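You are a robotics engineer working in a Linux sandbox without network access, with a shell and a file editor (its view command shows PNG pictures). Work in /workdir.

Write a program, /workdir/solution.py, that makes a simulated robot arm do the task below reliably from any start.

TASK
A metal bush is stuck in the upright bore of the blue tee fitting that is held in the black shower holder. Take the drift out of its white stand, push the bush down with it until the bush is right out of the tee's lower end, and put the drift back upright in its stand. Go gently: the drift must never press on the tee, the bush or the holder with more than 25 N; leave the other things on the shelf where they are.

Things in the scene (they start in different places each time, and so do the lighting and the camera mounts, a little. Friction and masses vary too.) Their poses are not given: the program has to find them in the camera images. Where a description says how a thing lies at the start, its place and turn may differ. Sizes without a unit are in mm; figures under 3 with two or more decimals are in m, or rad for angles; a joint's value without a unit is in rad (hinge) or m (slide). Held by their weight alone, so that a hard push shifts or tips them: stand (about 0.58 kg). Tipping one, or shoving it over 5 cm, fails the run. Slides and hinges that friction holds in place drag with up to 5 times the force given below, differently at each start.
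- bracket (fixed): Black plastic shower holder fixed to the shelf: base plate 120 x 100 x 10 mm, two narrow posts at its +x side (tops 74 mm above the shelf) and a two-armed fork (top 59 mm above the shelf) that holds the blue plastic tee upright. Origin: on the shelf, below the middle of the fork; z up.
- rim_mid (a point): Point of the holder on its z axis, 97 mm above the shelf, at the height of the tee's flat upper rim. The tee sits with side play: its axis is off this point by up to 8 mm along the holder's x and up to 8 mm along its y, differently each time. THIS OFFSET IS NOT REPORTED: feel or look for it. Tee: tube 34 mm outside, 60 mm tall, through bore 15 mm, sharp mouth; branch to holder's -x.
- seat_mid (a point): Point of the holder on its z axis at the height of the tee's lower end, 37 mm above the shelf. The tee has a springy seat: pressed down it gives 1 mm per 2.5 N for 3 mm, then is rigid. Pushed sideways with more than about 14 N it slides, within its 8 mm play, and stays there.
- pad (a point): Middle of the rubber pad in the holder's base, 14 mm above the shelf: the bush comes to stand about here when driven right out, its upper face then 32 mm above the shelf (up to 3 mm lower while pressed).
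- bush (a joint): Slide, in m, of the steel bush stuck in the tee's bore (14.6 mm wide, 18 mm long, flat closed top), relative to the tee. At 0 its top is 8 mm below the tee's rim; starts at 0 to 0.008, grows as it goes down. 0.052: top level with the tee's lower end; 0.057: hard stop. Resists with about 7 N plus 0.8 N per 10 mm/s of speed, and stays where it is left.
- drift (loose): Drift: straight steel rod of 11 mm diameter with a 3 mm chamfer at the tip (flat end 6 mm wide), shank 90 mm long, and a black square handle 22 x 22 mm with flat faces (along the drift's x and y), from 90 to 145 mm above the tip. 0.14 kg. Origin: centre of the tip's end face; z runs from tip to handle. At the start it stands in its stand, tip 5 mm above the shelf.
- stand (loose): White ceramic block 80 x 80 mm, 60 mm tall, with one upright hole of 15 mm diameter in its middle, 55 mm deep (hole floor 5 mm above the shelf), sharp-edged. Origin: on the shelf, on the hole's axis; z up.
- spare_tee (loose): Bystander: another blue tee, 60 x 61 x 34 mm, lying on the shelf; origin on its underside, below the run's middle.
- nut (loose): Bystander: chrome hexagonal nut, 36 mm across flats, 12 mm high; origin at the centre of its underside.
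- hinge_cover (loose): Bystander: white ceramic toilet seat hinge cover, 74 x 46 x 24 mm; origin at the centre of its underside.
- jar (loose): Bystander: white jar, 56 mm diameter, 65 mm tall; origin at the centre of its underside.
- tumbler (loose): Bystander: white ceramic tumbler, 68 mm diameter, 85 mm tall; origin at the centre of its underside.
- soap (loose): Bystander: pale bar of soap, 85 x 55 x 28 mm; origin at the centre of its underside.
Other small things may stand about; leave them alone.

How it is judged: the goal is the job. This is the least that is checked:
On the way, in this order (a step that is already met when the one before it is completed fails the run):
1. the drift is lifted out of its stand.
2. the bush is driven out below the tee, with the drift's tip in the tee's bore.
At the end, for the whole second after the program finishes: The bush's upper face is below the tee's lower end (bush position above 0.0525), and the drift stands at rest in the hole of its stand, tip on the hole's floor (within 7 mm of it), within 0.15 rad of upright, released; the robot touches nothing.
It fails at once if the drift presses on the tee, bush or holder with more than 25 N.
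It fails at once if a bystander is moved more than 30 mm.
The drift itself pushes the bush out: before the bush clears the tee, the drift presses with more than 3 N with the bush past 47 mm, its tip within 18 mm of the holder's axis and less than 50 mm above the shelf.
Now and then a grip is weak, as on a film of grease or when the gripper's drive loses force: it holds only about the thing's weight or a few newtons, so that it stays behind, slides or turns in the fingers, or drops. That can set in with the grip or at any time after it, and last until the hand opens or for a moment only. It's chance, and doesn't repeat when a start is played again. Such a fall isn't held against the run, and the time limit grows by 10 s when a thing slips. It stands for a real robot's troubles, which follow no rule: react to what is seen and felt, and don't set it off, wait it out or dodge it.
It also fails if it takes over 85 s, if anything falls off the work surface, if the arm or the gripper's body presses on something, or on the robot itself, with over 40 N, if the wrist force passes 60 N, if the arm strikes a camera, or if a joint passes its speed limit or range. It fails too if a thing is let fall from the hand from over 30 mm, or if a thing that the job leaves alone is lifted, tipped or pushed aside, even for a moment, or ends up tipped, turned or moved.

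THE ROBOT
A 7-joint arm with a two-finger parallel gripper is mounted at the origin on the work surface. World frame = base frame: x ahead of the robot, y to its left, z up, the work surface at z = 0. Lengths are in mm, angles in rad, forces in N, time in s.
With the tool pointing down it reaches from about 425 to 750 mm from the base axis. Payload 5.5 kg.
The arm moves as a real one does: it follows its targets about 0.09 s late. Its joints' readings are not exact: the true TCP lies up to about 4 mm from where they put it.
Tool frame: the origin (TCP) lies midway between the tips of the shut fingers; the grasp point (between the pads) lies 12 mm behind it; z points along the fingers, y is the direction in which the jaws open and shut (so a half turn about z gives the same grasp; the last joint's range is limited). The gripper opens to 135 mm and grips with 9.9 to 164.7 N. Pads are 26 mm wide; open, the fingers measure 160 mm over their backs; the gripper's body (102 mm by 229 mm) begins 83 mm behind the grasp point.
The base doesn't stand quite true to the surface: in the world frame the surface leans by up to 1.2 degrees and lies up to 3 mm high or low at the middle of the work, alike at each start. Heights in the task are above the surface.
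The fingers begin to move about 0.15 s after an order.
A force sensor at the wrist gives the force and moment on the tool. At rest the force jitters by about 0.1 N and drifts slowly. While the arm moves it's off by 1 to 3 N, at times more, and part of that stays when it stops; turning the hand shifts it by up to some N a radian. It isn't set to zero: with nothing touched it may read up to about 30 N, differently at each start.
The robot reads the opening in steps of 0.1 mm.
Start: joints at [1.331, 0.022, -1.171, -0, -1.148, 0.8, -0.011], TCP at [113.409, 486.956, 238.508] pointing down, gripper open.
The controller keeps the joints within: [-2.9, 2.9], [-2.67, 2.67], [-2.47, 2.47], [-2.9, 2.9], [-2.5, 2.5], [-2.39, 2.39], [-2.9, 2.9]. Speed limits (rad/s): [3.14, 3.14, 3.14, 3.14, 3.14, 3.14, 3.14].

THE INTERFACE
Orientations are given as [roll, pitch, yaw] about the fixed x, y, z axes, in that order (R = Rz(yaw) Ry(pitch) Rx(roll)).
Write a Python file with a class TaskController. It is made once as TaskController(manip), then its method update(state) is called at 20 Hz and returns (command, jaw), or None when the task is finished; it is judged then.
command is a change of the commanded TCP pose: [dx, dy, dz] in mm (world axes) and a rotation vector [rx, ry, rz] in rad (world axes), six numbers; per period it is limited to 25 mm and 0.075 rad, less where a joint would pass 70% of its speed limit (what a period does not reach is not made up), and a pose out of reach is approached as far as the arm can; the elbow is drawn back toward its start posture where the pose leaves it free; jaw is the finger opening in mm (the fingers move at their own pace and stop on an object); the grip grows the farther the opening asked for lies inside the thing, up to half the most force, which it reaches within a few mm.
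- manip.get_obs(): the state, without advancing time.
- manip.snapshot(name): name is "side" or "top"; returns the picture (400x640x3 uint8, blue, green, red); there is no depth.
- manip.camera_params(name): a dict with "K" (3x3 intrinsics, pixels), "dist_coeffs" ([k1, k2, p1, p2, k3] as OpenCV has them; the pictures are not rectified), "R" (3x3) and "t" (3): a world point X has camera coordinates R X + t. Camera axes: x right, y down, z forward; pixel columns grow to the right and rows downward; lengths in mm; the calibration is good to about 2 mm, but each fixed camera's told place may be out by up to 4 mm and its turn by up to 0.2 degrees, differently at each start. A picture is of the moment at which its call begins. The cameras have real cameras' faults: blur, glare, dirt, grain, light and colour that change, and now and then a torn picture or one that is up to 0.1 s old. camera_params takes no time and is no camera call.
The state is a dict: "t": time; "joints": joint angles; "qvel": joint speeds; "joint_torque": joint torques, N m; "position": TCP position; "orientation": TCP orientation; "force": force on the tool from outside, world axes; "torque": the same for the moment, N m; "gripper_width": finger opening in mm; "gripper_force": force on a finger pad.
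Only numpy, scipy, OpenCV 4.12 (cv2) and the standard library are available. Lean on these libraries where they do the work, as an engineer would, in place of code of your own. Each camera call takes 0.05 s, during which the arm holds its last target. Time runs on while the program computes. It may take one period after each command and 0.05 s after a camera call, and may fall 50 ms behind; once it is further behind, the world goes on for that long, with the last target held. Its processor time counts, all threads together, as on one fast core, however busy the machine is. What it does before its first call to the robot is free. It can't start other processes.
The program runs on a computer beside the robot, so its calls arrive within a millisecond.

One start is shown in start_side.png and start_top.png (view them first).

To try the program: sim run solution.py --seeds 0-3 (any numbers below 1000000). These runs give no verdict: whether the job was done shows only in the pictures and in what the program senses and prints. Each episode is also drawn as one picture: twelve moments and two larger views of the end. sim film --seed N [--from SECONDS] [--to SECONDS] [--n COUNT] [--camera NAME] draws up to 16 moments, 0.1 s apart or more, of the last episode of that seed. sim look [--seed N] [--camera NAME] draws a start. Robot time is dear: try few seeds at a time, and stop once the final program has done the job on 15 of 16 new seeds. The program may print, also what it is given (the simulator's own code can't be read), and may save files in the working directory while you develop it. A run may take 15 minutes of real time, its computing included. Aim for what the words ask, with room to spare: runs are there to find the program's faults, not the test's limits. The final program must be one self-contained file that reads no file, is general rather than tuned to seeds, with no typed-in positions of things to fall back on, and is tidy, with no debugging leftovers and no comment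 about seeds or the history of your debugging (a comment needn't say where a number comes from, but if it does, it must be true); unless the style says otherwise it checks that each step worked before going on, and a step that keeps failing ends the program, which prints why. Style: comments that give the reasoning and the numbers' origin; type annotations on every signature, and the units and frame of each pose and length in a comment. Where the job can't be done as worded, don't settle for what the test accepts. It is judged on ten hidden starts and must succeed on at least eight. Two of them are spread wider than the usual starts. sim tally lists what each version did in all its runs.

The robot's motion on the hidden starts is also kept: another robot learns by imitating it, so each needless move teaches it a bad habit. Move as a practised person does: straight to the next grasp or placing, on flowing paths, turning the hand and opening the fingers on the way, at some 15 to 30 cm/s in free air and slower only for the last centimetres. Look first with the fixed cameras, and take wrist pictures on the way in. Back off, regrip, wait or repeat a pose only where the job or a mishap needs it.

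View /workdir/start_side.png

View /workdir/start_top.png

```bash
cd /workdir; ls -la; sim --help; sim run --help; sim look --help; sim film --help; nproc; python3 -c "import cv2,scipy,sys;print(cv2.__version__,scipy.__version__,sys.version)"
```

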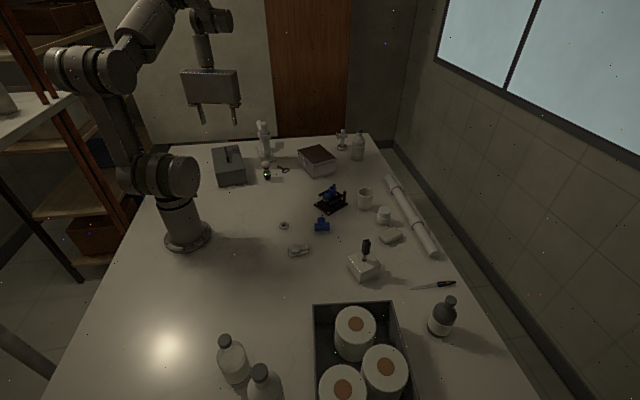

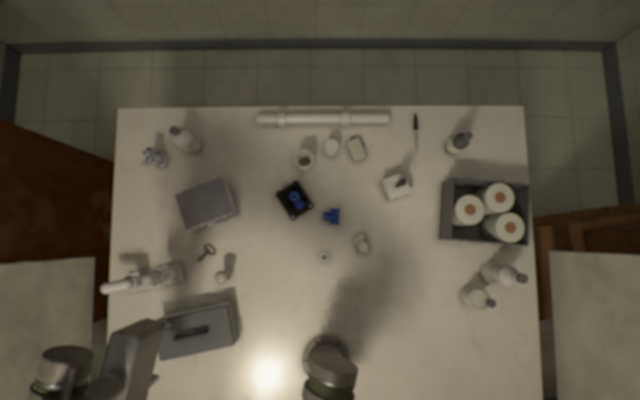

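```text
total 560
drwxr-xr-x  3 agent agent   4096 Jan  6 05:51 .
drwxr-xr-x 23 root  root    4096 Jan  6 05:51 ..
drwxr-xr-x  2 agent agent   4096 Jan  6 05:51 pics
-rw-r--r--  1 agent agent 302676 Jan  1  1970 start_side.png
-rw-r--r--  1 agent agent 257139 Jan  1  1970 start_top.png
usage: sim [-h] {run,look,film,tally} ...

positional arguments:
  {run,look,film,tally}

options:
  -h, --help            show this help message and exit
usage: sim run [-h] [--seeds SEEDS] [--film] program

positional arguments:
  program

options:
  -h, --help     show this help message and exit
  --seeds SEEDS
  --film
usage: sim look [-h] [--seed SEED] [--camera CAMERA]

options:
  -h, --help       show this help message and exit
  --seed SEED
  --camera CAMERA
usage: sim film [-h] [--seed SEED] [--from START] [--to STOP] [--n N]
                [--camera CAMERA]

options:
  -h, --help       show this help message and exit
  --seed SEED
  --from START
  --to STOP
  --n N
  --camera CAMERA
4
4.12.0 1.16.1 3.13.15 (main, Aug  5 2026, 12:25:43) [GCC 15.3.0]
```

```bash
cd /workdir; mkdir -p data; cat > probe.py <<'E'
import numpy as np, pickle, time, os
class TaskController:
    def __init__(s, m):
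        s.m=m
    def update(s, st):
        m=s.m
        d={'st':st,'cam':{n:m.camera_params(n) for n in('side','top')},'side':[],'top':[]}
        for i in range(6):
            for n in('side','top'): d[n].append(m.snapshot(n))
        k=len(os.listdir('/workdir/data'))
        pickle.dump(d,open(f'/workdir/data/p{k:03d}.pkl','wb'))
        print(k,st,d['cam'], m.get_obs()['t'])
        return None
E
sim run probe.py --seeds 0-1; ls -la data pics; sim tally
```

```text
seed 0: ran (1.9 s)
  peaks (forces smoothed over 0.04 s; joint_speed as a share of its limit): {'wrist_N': 0.04, 'joint_speed': 0.0}
  printed:
    0 {'t': 0.0, 'joints': array([ 1.33058185e+00,  2.29746297e-02, -1.17155452e+00,  6.79324694e-05,
           -1.14814528e+00,  8.00179747e-01, -1.13866644e-02]), 'qvel': array([-0.00094163, -0.00062309, -0.00088095,  0.00023547,  0.00067108,
            0.00199853,  0.00057219]), 'joint_torque': array([ 8.20823743e-01, -4.04405775e+01,  4.71071828e+01, -1.50901881e+00,
            5.65435454e+00,  2.63916282e-02,  5.00626071e-03]), 'position': array([113.30561759, 486.63982831, 237.97296133]), 'orientation': array([ 3.14151511e+00, -1.26072087e-03, -1.79959909e+00]), 'force': array([ 2.3374546 ,  4.45665974, -7.46261294]), 'torque': array([ 0.18616884, -0.01867049,  0.04541215]), 'gripper_force': 0.0, 'gripper_width': 135.14299999999997} {'side': {'K': array([[290.2,   0. , 323.4],
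           [  0. , 290.2, 203. ],
           [  0. ,   0. ,   1. ]]), 'dist_coeffs': array([0., 0., 0., 0., 0.]), 'R': array([[ 0.98300589, -0.18332622,  0.00953554],
           [-0.1097674 , -0.62862596, -0.76992242],
           [ 0.14714125,  0.75579158, -0.63806626]]), 't': array([-531.28300922,  128.39997508, 1124.6655759 ])}, 'top': {'K': array([[333.71428571,   0.        , 323.5       ],
           [  0.        , 333.71428571, 205.78571429],
           [  0.        ,   0.        ,   1.        ]]), 'dist_coeffs': array([-0.0309,  0.    ,  0.    ,  0.    ,  0.    ]), 'R': array([[ 1.24883586e-02, -9.99921825e-01,  6.20905049e-04],
           [-9.92307936e-01, -1.24697455e-02, -1.23164387e-01],
           [ 1.23162502e-01,  9.21992028e-04, -9.92386088e-01]]), 't': array([   3.34460017,  544.64739929, 1171.85802281])}} 0.6
seed 1: ran (1.9 s)
  peaks (forces smoothed over 0.04 s; joint_speed as a share of its limit): {'wrist_N': 0.04, 'joint_speed': 0.0}
  printed:
    1 {'t': 0.0, 'joints': array([ 1.33059025e+00,  2.29823294e-02, -1.17156624e+00,  5.95695368e-05,
           -1.14814290e+00,  8.00201970e-01, -1.14032709e-02]), 'qvel': array([-0.00078721, -0.00023091,  0.00113379,  0.00114903,  0.00080364,
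            0.00119695,  0.00087473]), 'joint_torque': array([ 8.21626529e-01, -4.04346040e+01,  4.71100545e+01, -1.50190804e+00,
            5.65967565e+00,  2.86858668e-02,  4.91273192e-03]), 'position': array([113.30269643, 486.62760211, 237.96370833]), 'orientation': array([ 3.14152242e+00, -1.30007193e-03, -1.79957717e+00]), 'force': array([ 0.65374442, -4.27427995, -1.92502682]), 'torque': array([ 0.00965583, -0.02660922,  0.04705046]), 'gripper_force': 0.0, 'gripper_width': 135.14299999999997} {'side': {'K': array([[290.2,   0. , 323.4],
           [  0. , 290.2, 203. ],
           [  0. ,   0. ,   1. ]]), 'dist_coeffs': array([0., 0., 0., 0., 0.]), 'R': array([[ 0.98971992, -0.14228878,  0.01443567],
           [-0.07838327, -0.62408301, -0.77741653],
           [ 0.11962671,  0.76829311, -0.62882044]]), 't': array([-518.84622364,  123.49848221, 1135.37746589])}, 'top': {'K': array([[333.71428571,   0.        , 323.5       ],
           [  0.        , 333.71428571, 205.78571429],
           [  0.        ,   0.        ,   1.        ]]), 'dist_coeffs': array([-0.0309,  0.    ,  0.    ,  0.    ,  0.    ]), 'R': array([[ 0.01364454, -0.99952025,  0.02780462],
           [-0.99186939, -0.0170483 , -0.12611289],
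           [ 0.12652641, -0.0258578 , -0.99162616]]), 't': array([ -10.22353721,  548.54647457, 1153.71527965])}} 0.6
2 run
data:
total 18016
drwxr-xr-x 2 agent agent    4096 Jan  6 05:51 .
drwxr-xr-x 4 agent agent    4096 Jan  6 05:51 ..
-rw-r--r-- 1 agent agent 9218092 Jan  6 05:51 p000.pkl
-rw-r--r-- 1 agent agent 9218092 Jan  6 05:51 p001.pkl

pics:
total 8
drwxr-xr-x 2 agent agent 4096 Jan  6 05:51 .
drwxr-xr-x 4 agent agent 4096 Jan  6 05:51 ..
version 1, probe.py: 2 runs, on seeds 0-1; peak wrist force 0 N, highest fall 0 mm, largest shift of a thing to be left alone 0 mm
The program as it stands hasn't run.
```

```bash
cd /workdir; cat > v.py <<'E'
import pickle,cv2,numpy as np,sys
def proj(c,X):
    return cv2.projectPoints(np.array(X,float).reshape(-1,3),cv2.Rodrigues(c['R'])[0],c['t'],c['K'],c['dist_coeffs'])[0].reshape(-1,2)
for k in sys.argv[1:]:
    d=pickle.load(open(f'data/p{int(k):03d}.pkl','rb'))
    rows=[]
    for n in('side','top'):
        c=d['cam'][n]; print(n,-c['R'].T@c['t'])
        u,v=proj(c,[550,-60,30])[0].astype(int)
        im=np.median(np.array(d[n]),0)
        cr=im[v-50:v+50,u-85:u+85]
        cr=(255*(cr/255)**.7).astype(np.uint8)
        rows.append(cv2.resize(cr,None,fx=8,fy=8,interpolation=cv2.INTER_CUBIC))
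    cv2.imwrite(f'pics/v{k}.png',np.vstack(rows))
E
python3 v.py 0 1; ls pics
```

View /workdir/pics/v0.png

View /workdir/pics/v1.png

```text
side [ 370.86375771 -866.69531497  821.53524046]
top [ 396.08720232    9.05550943 1230.01468586]
side [ 387.37118888 -869.05537591  817.44821523]
top [ 398.25050005   28.96569299 1213.51729687]
v0.png
v1.png
```

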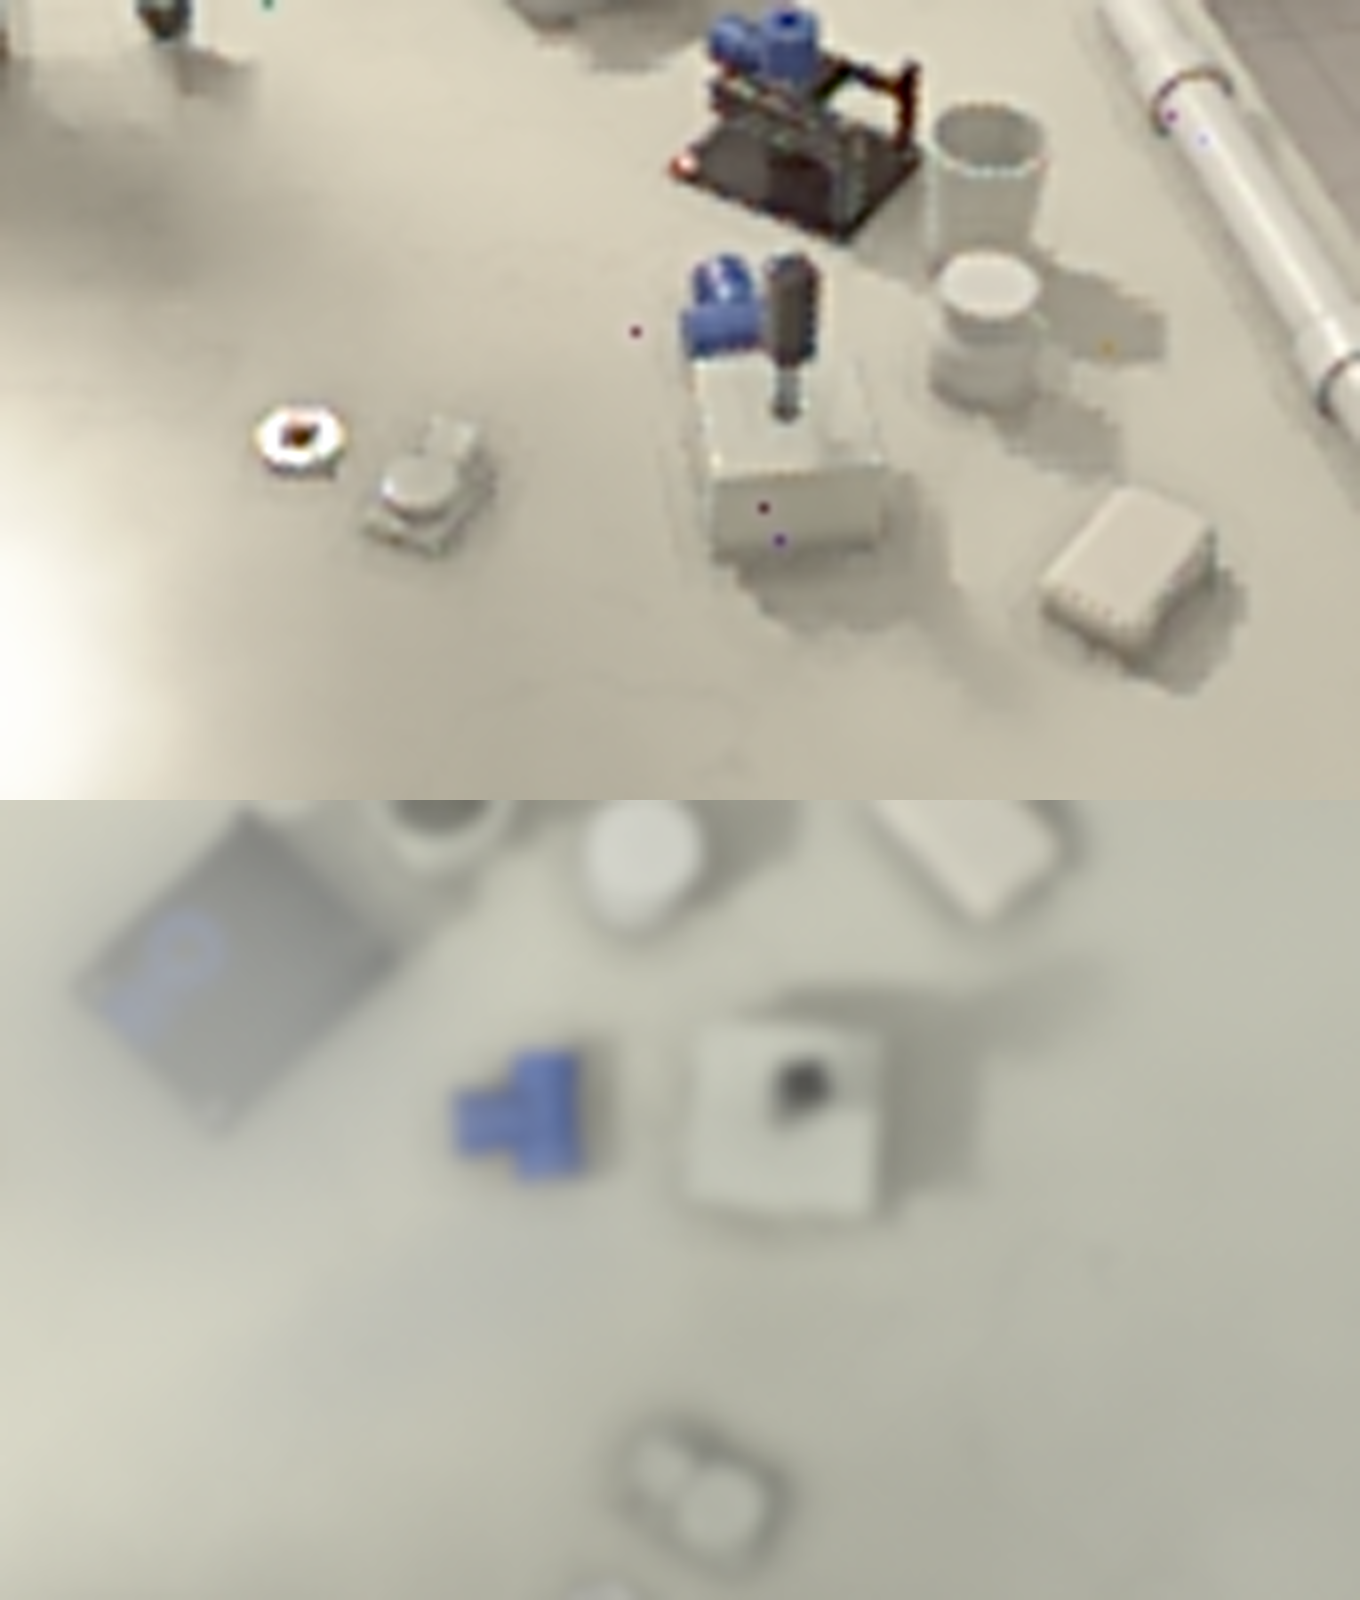

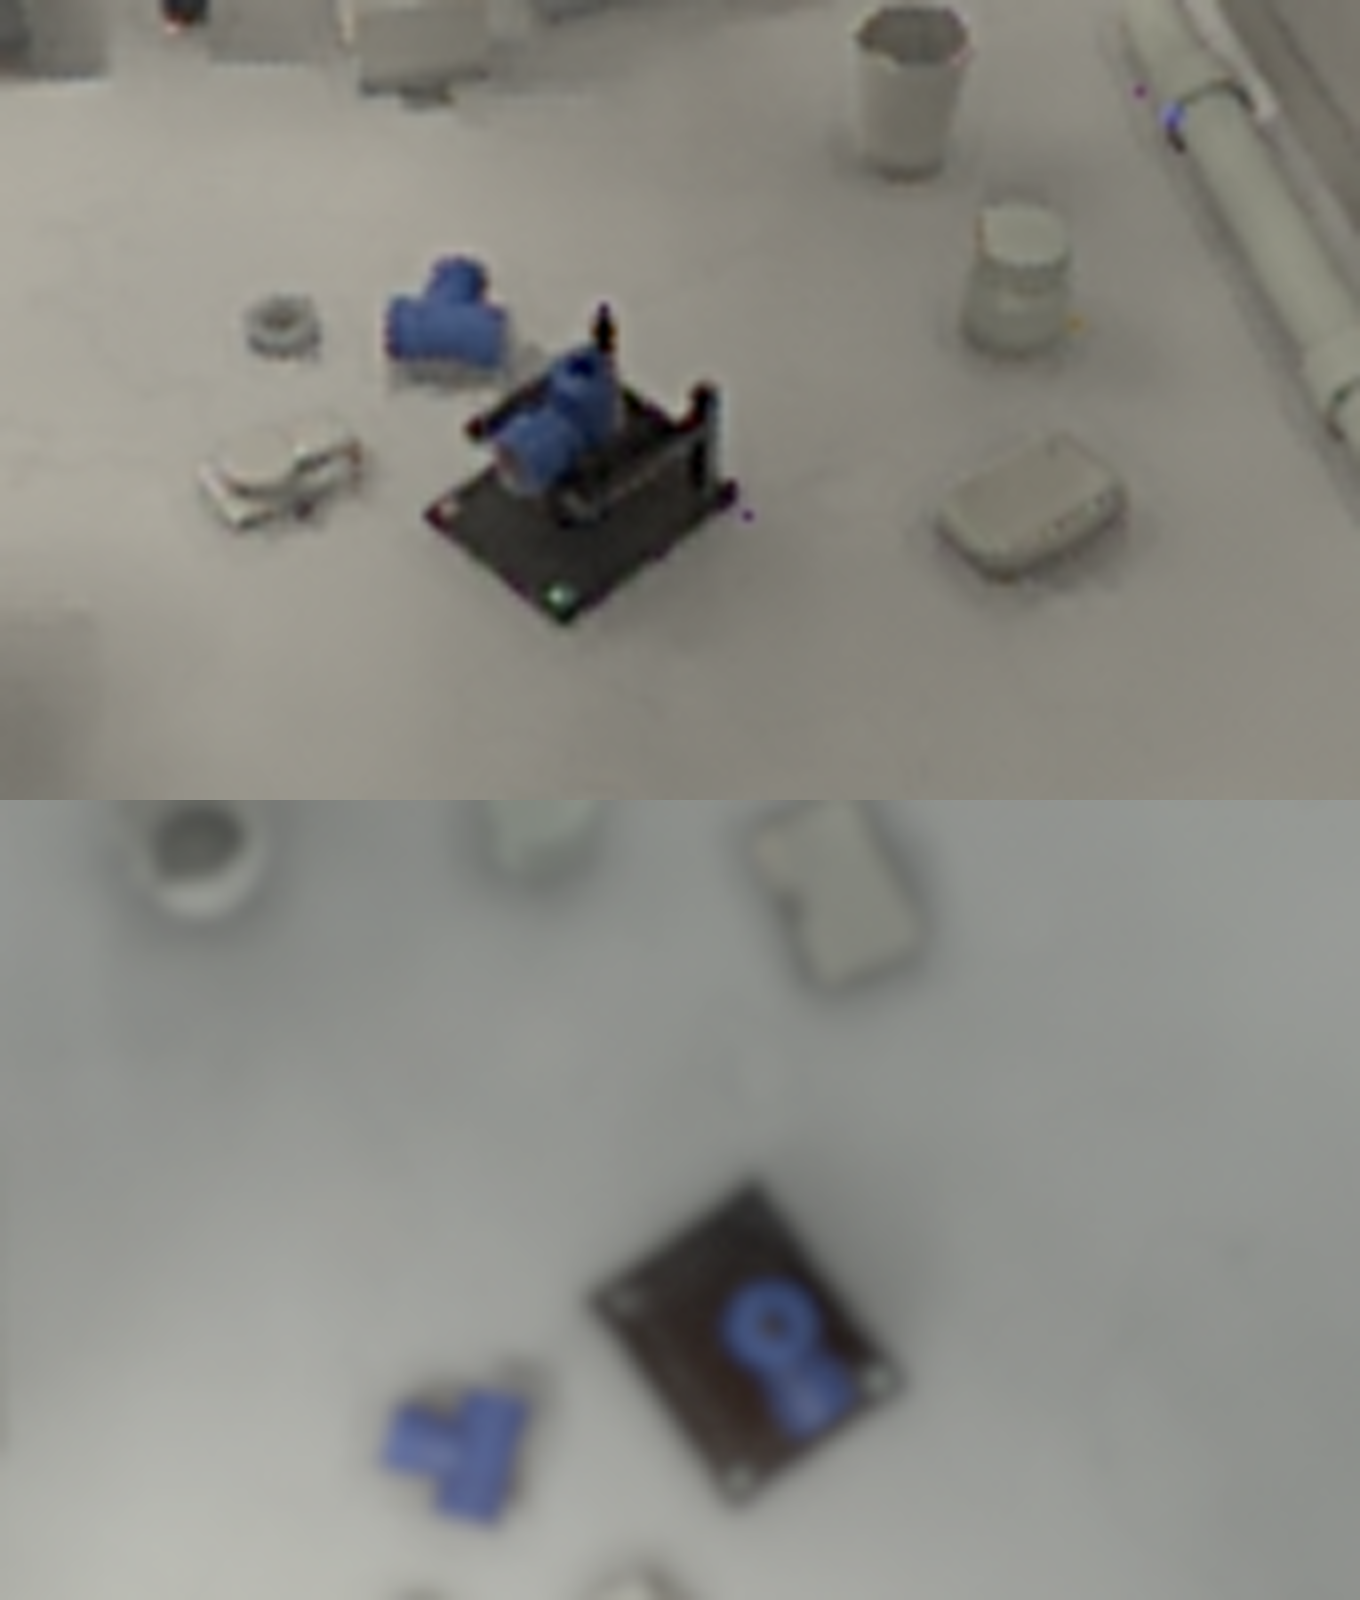

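```bash
cd /workdir; sim look --seed 2; sim look --seed 2 --camera top; ls -la pics .
```

```text
picture: /workdir/pics/look_1.png
picture: /workdir/pics/look_2.png
.:
total 572
drwxr-xr-x  4 agent agent   4096 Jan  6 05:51 .
drwxr-xr-x 23 root  root    4096 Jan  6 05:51 ..
drwxr-xr-x  2 agent agent   4096 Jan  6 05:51 data
drwxr-xr-x  2 agent agent   4096 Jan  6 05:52 pics
-rw-r--r--  1 agent agent    489 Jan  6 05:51 probe.py
-rw-r--r--  1 agent agent 302676 Jan  1  1970 start_side.png
-rw-r--r--  1 agent agent 257139 Jan  1  1970 start_top.png
-rw-r--r--  1 agent agent    652 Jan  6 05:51 v.py

pics:
total 2424
drwxr-xr-x 2 agent agent   4096 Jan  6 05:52 .
drwxr-xr-x 4 agent agent   4096 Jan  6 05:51 ..
-rw-r--r-- 1 agent agent 318948 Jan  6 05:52 look_1.png
-rw-r--r-- 1 agent agent 277598 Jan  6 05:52 look_2.png
-rw-r--r-- 1 agent agent 994160 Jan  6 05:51 v0.png
-rw-r--r-- 1 agent agent 880253 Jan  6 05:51 v1.png
```

```bash
cd /workdir; mkdir -p looks; for s in $(seq 2 41); do for c in side top; do f=$(sim look --seed $s --camera $c | awk '{print $2}'); mv $f looks/${c}_$s.png; done; done
python3 - <<'E'
import cv2,numpy as np
for c,box in(('top',(90,290,190,460)),('side',(140,320,220,463))):
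  for p in range(2):
    ims=[]
    for s in range(2+20*p,22+20*p):
        im=cv2.imread(f'looks/{c}_{s}.png')[box[0]:box[1],box[2]:box[3]]
        im=cv2.resize(im,(432,320),interpolation=cv2.INTER_CUBIC)
        cv2.putText(im,str(s),(5,20),0,.7,(0,0,255),2); ims.append(im)
    cv2.imwrite(f'pics/m_{c}{p}.png',np.vstack([np.hstack(ims[i:i+4]) for i in range(0,20,4)]))
E
```

View /workdir/pics/m_top0.png

View /workdir/pics/m_side0.png

View /workdir/pics/m_top1.png

View /workdir/pics/m_side1.png

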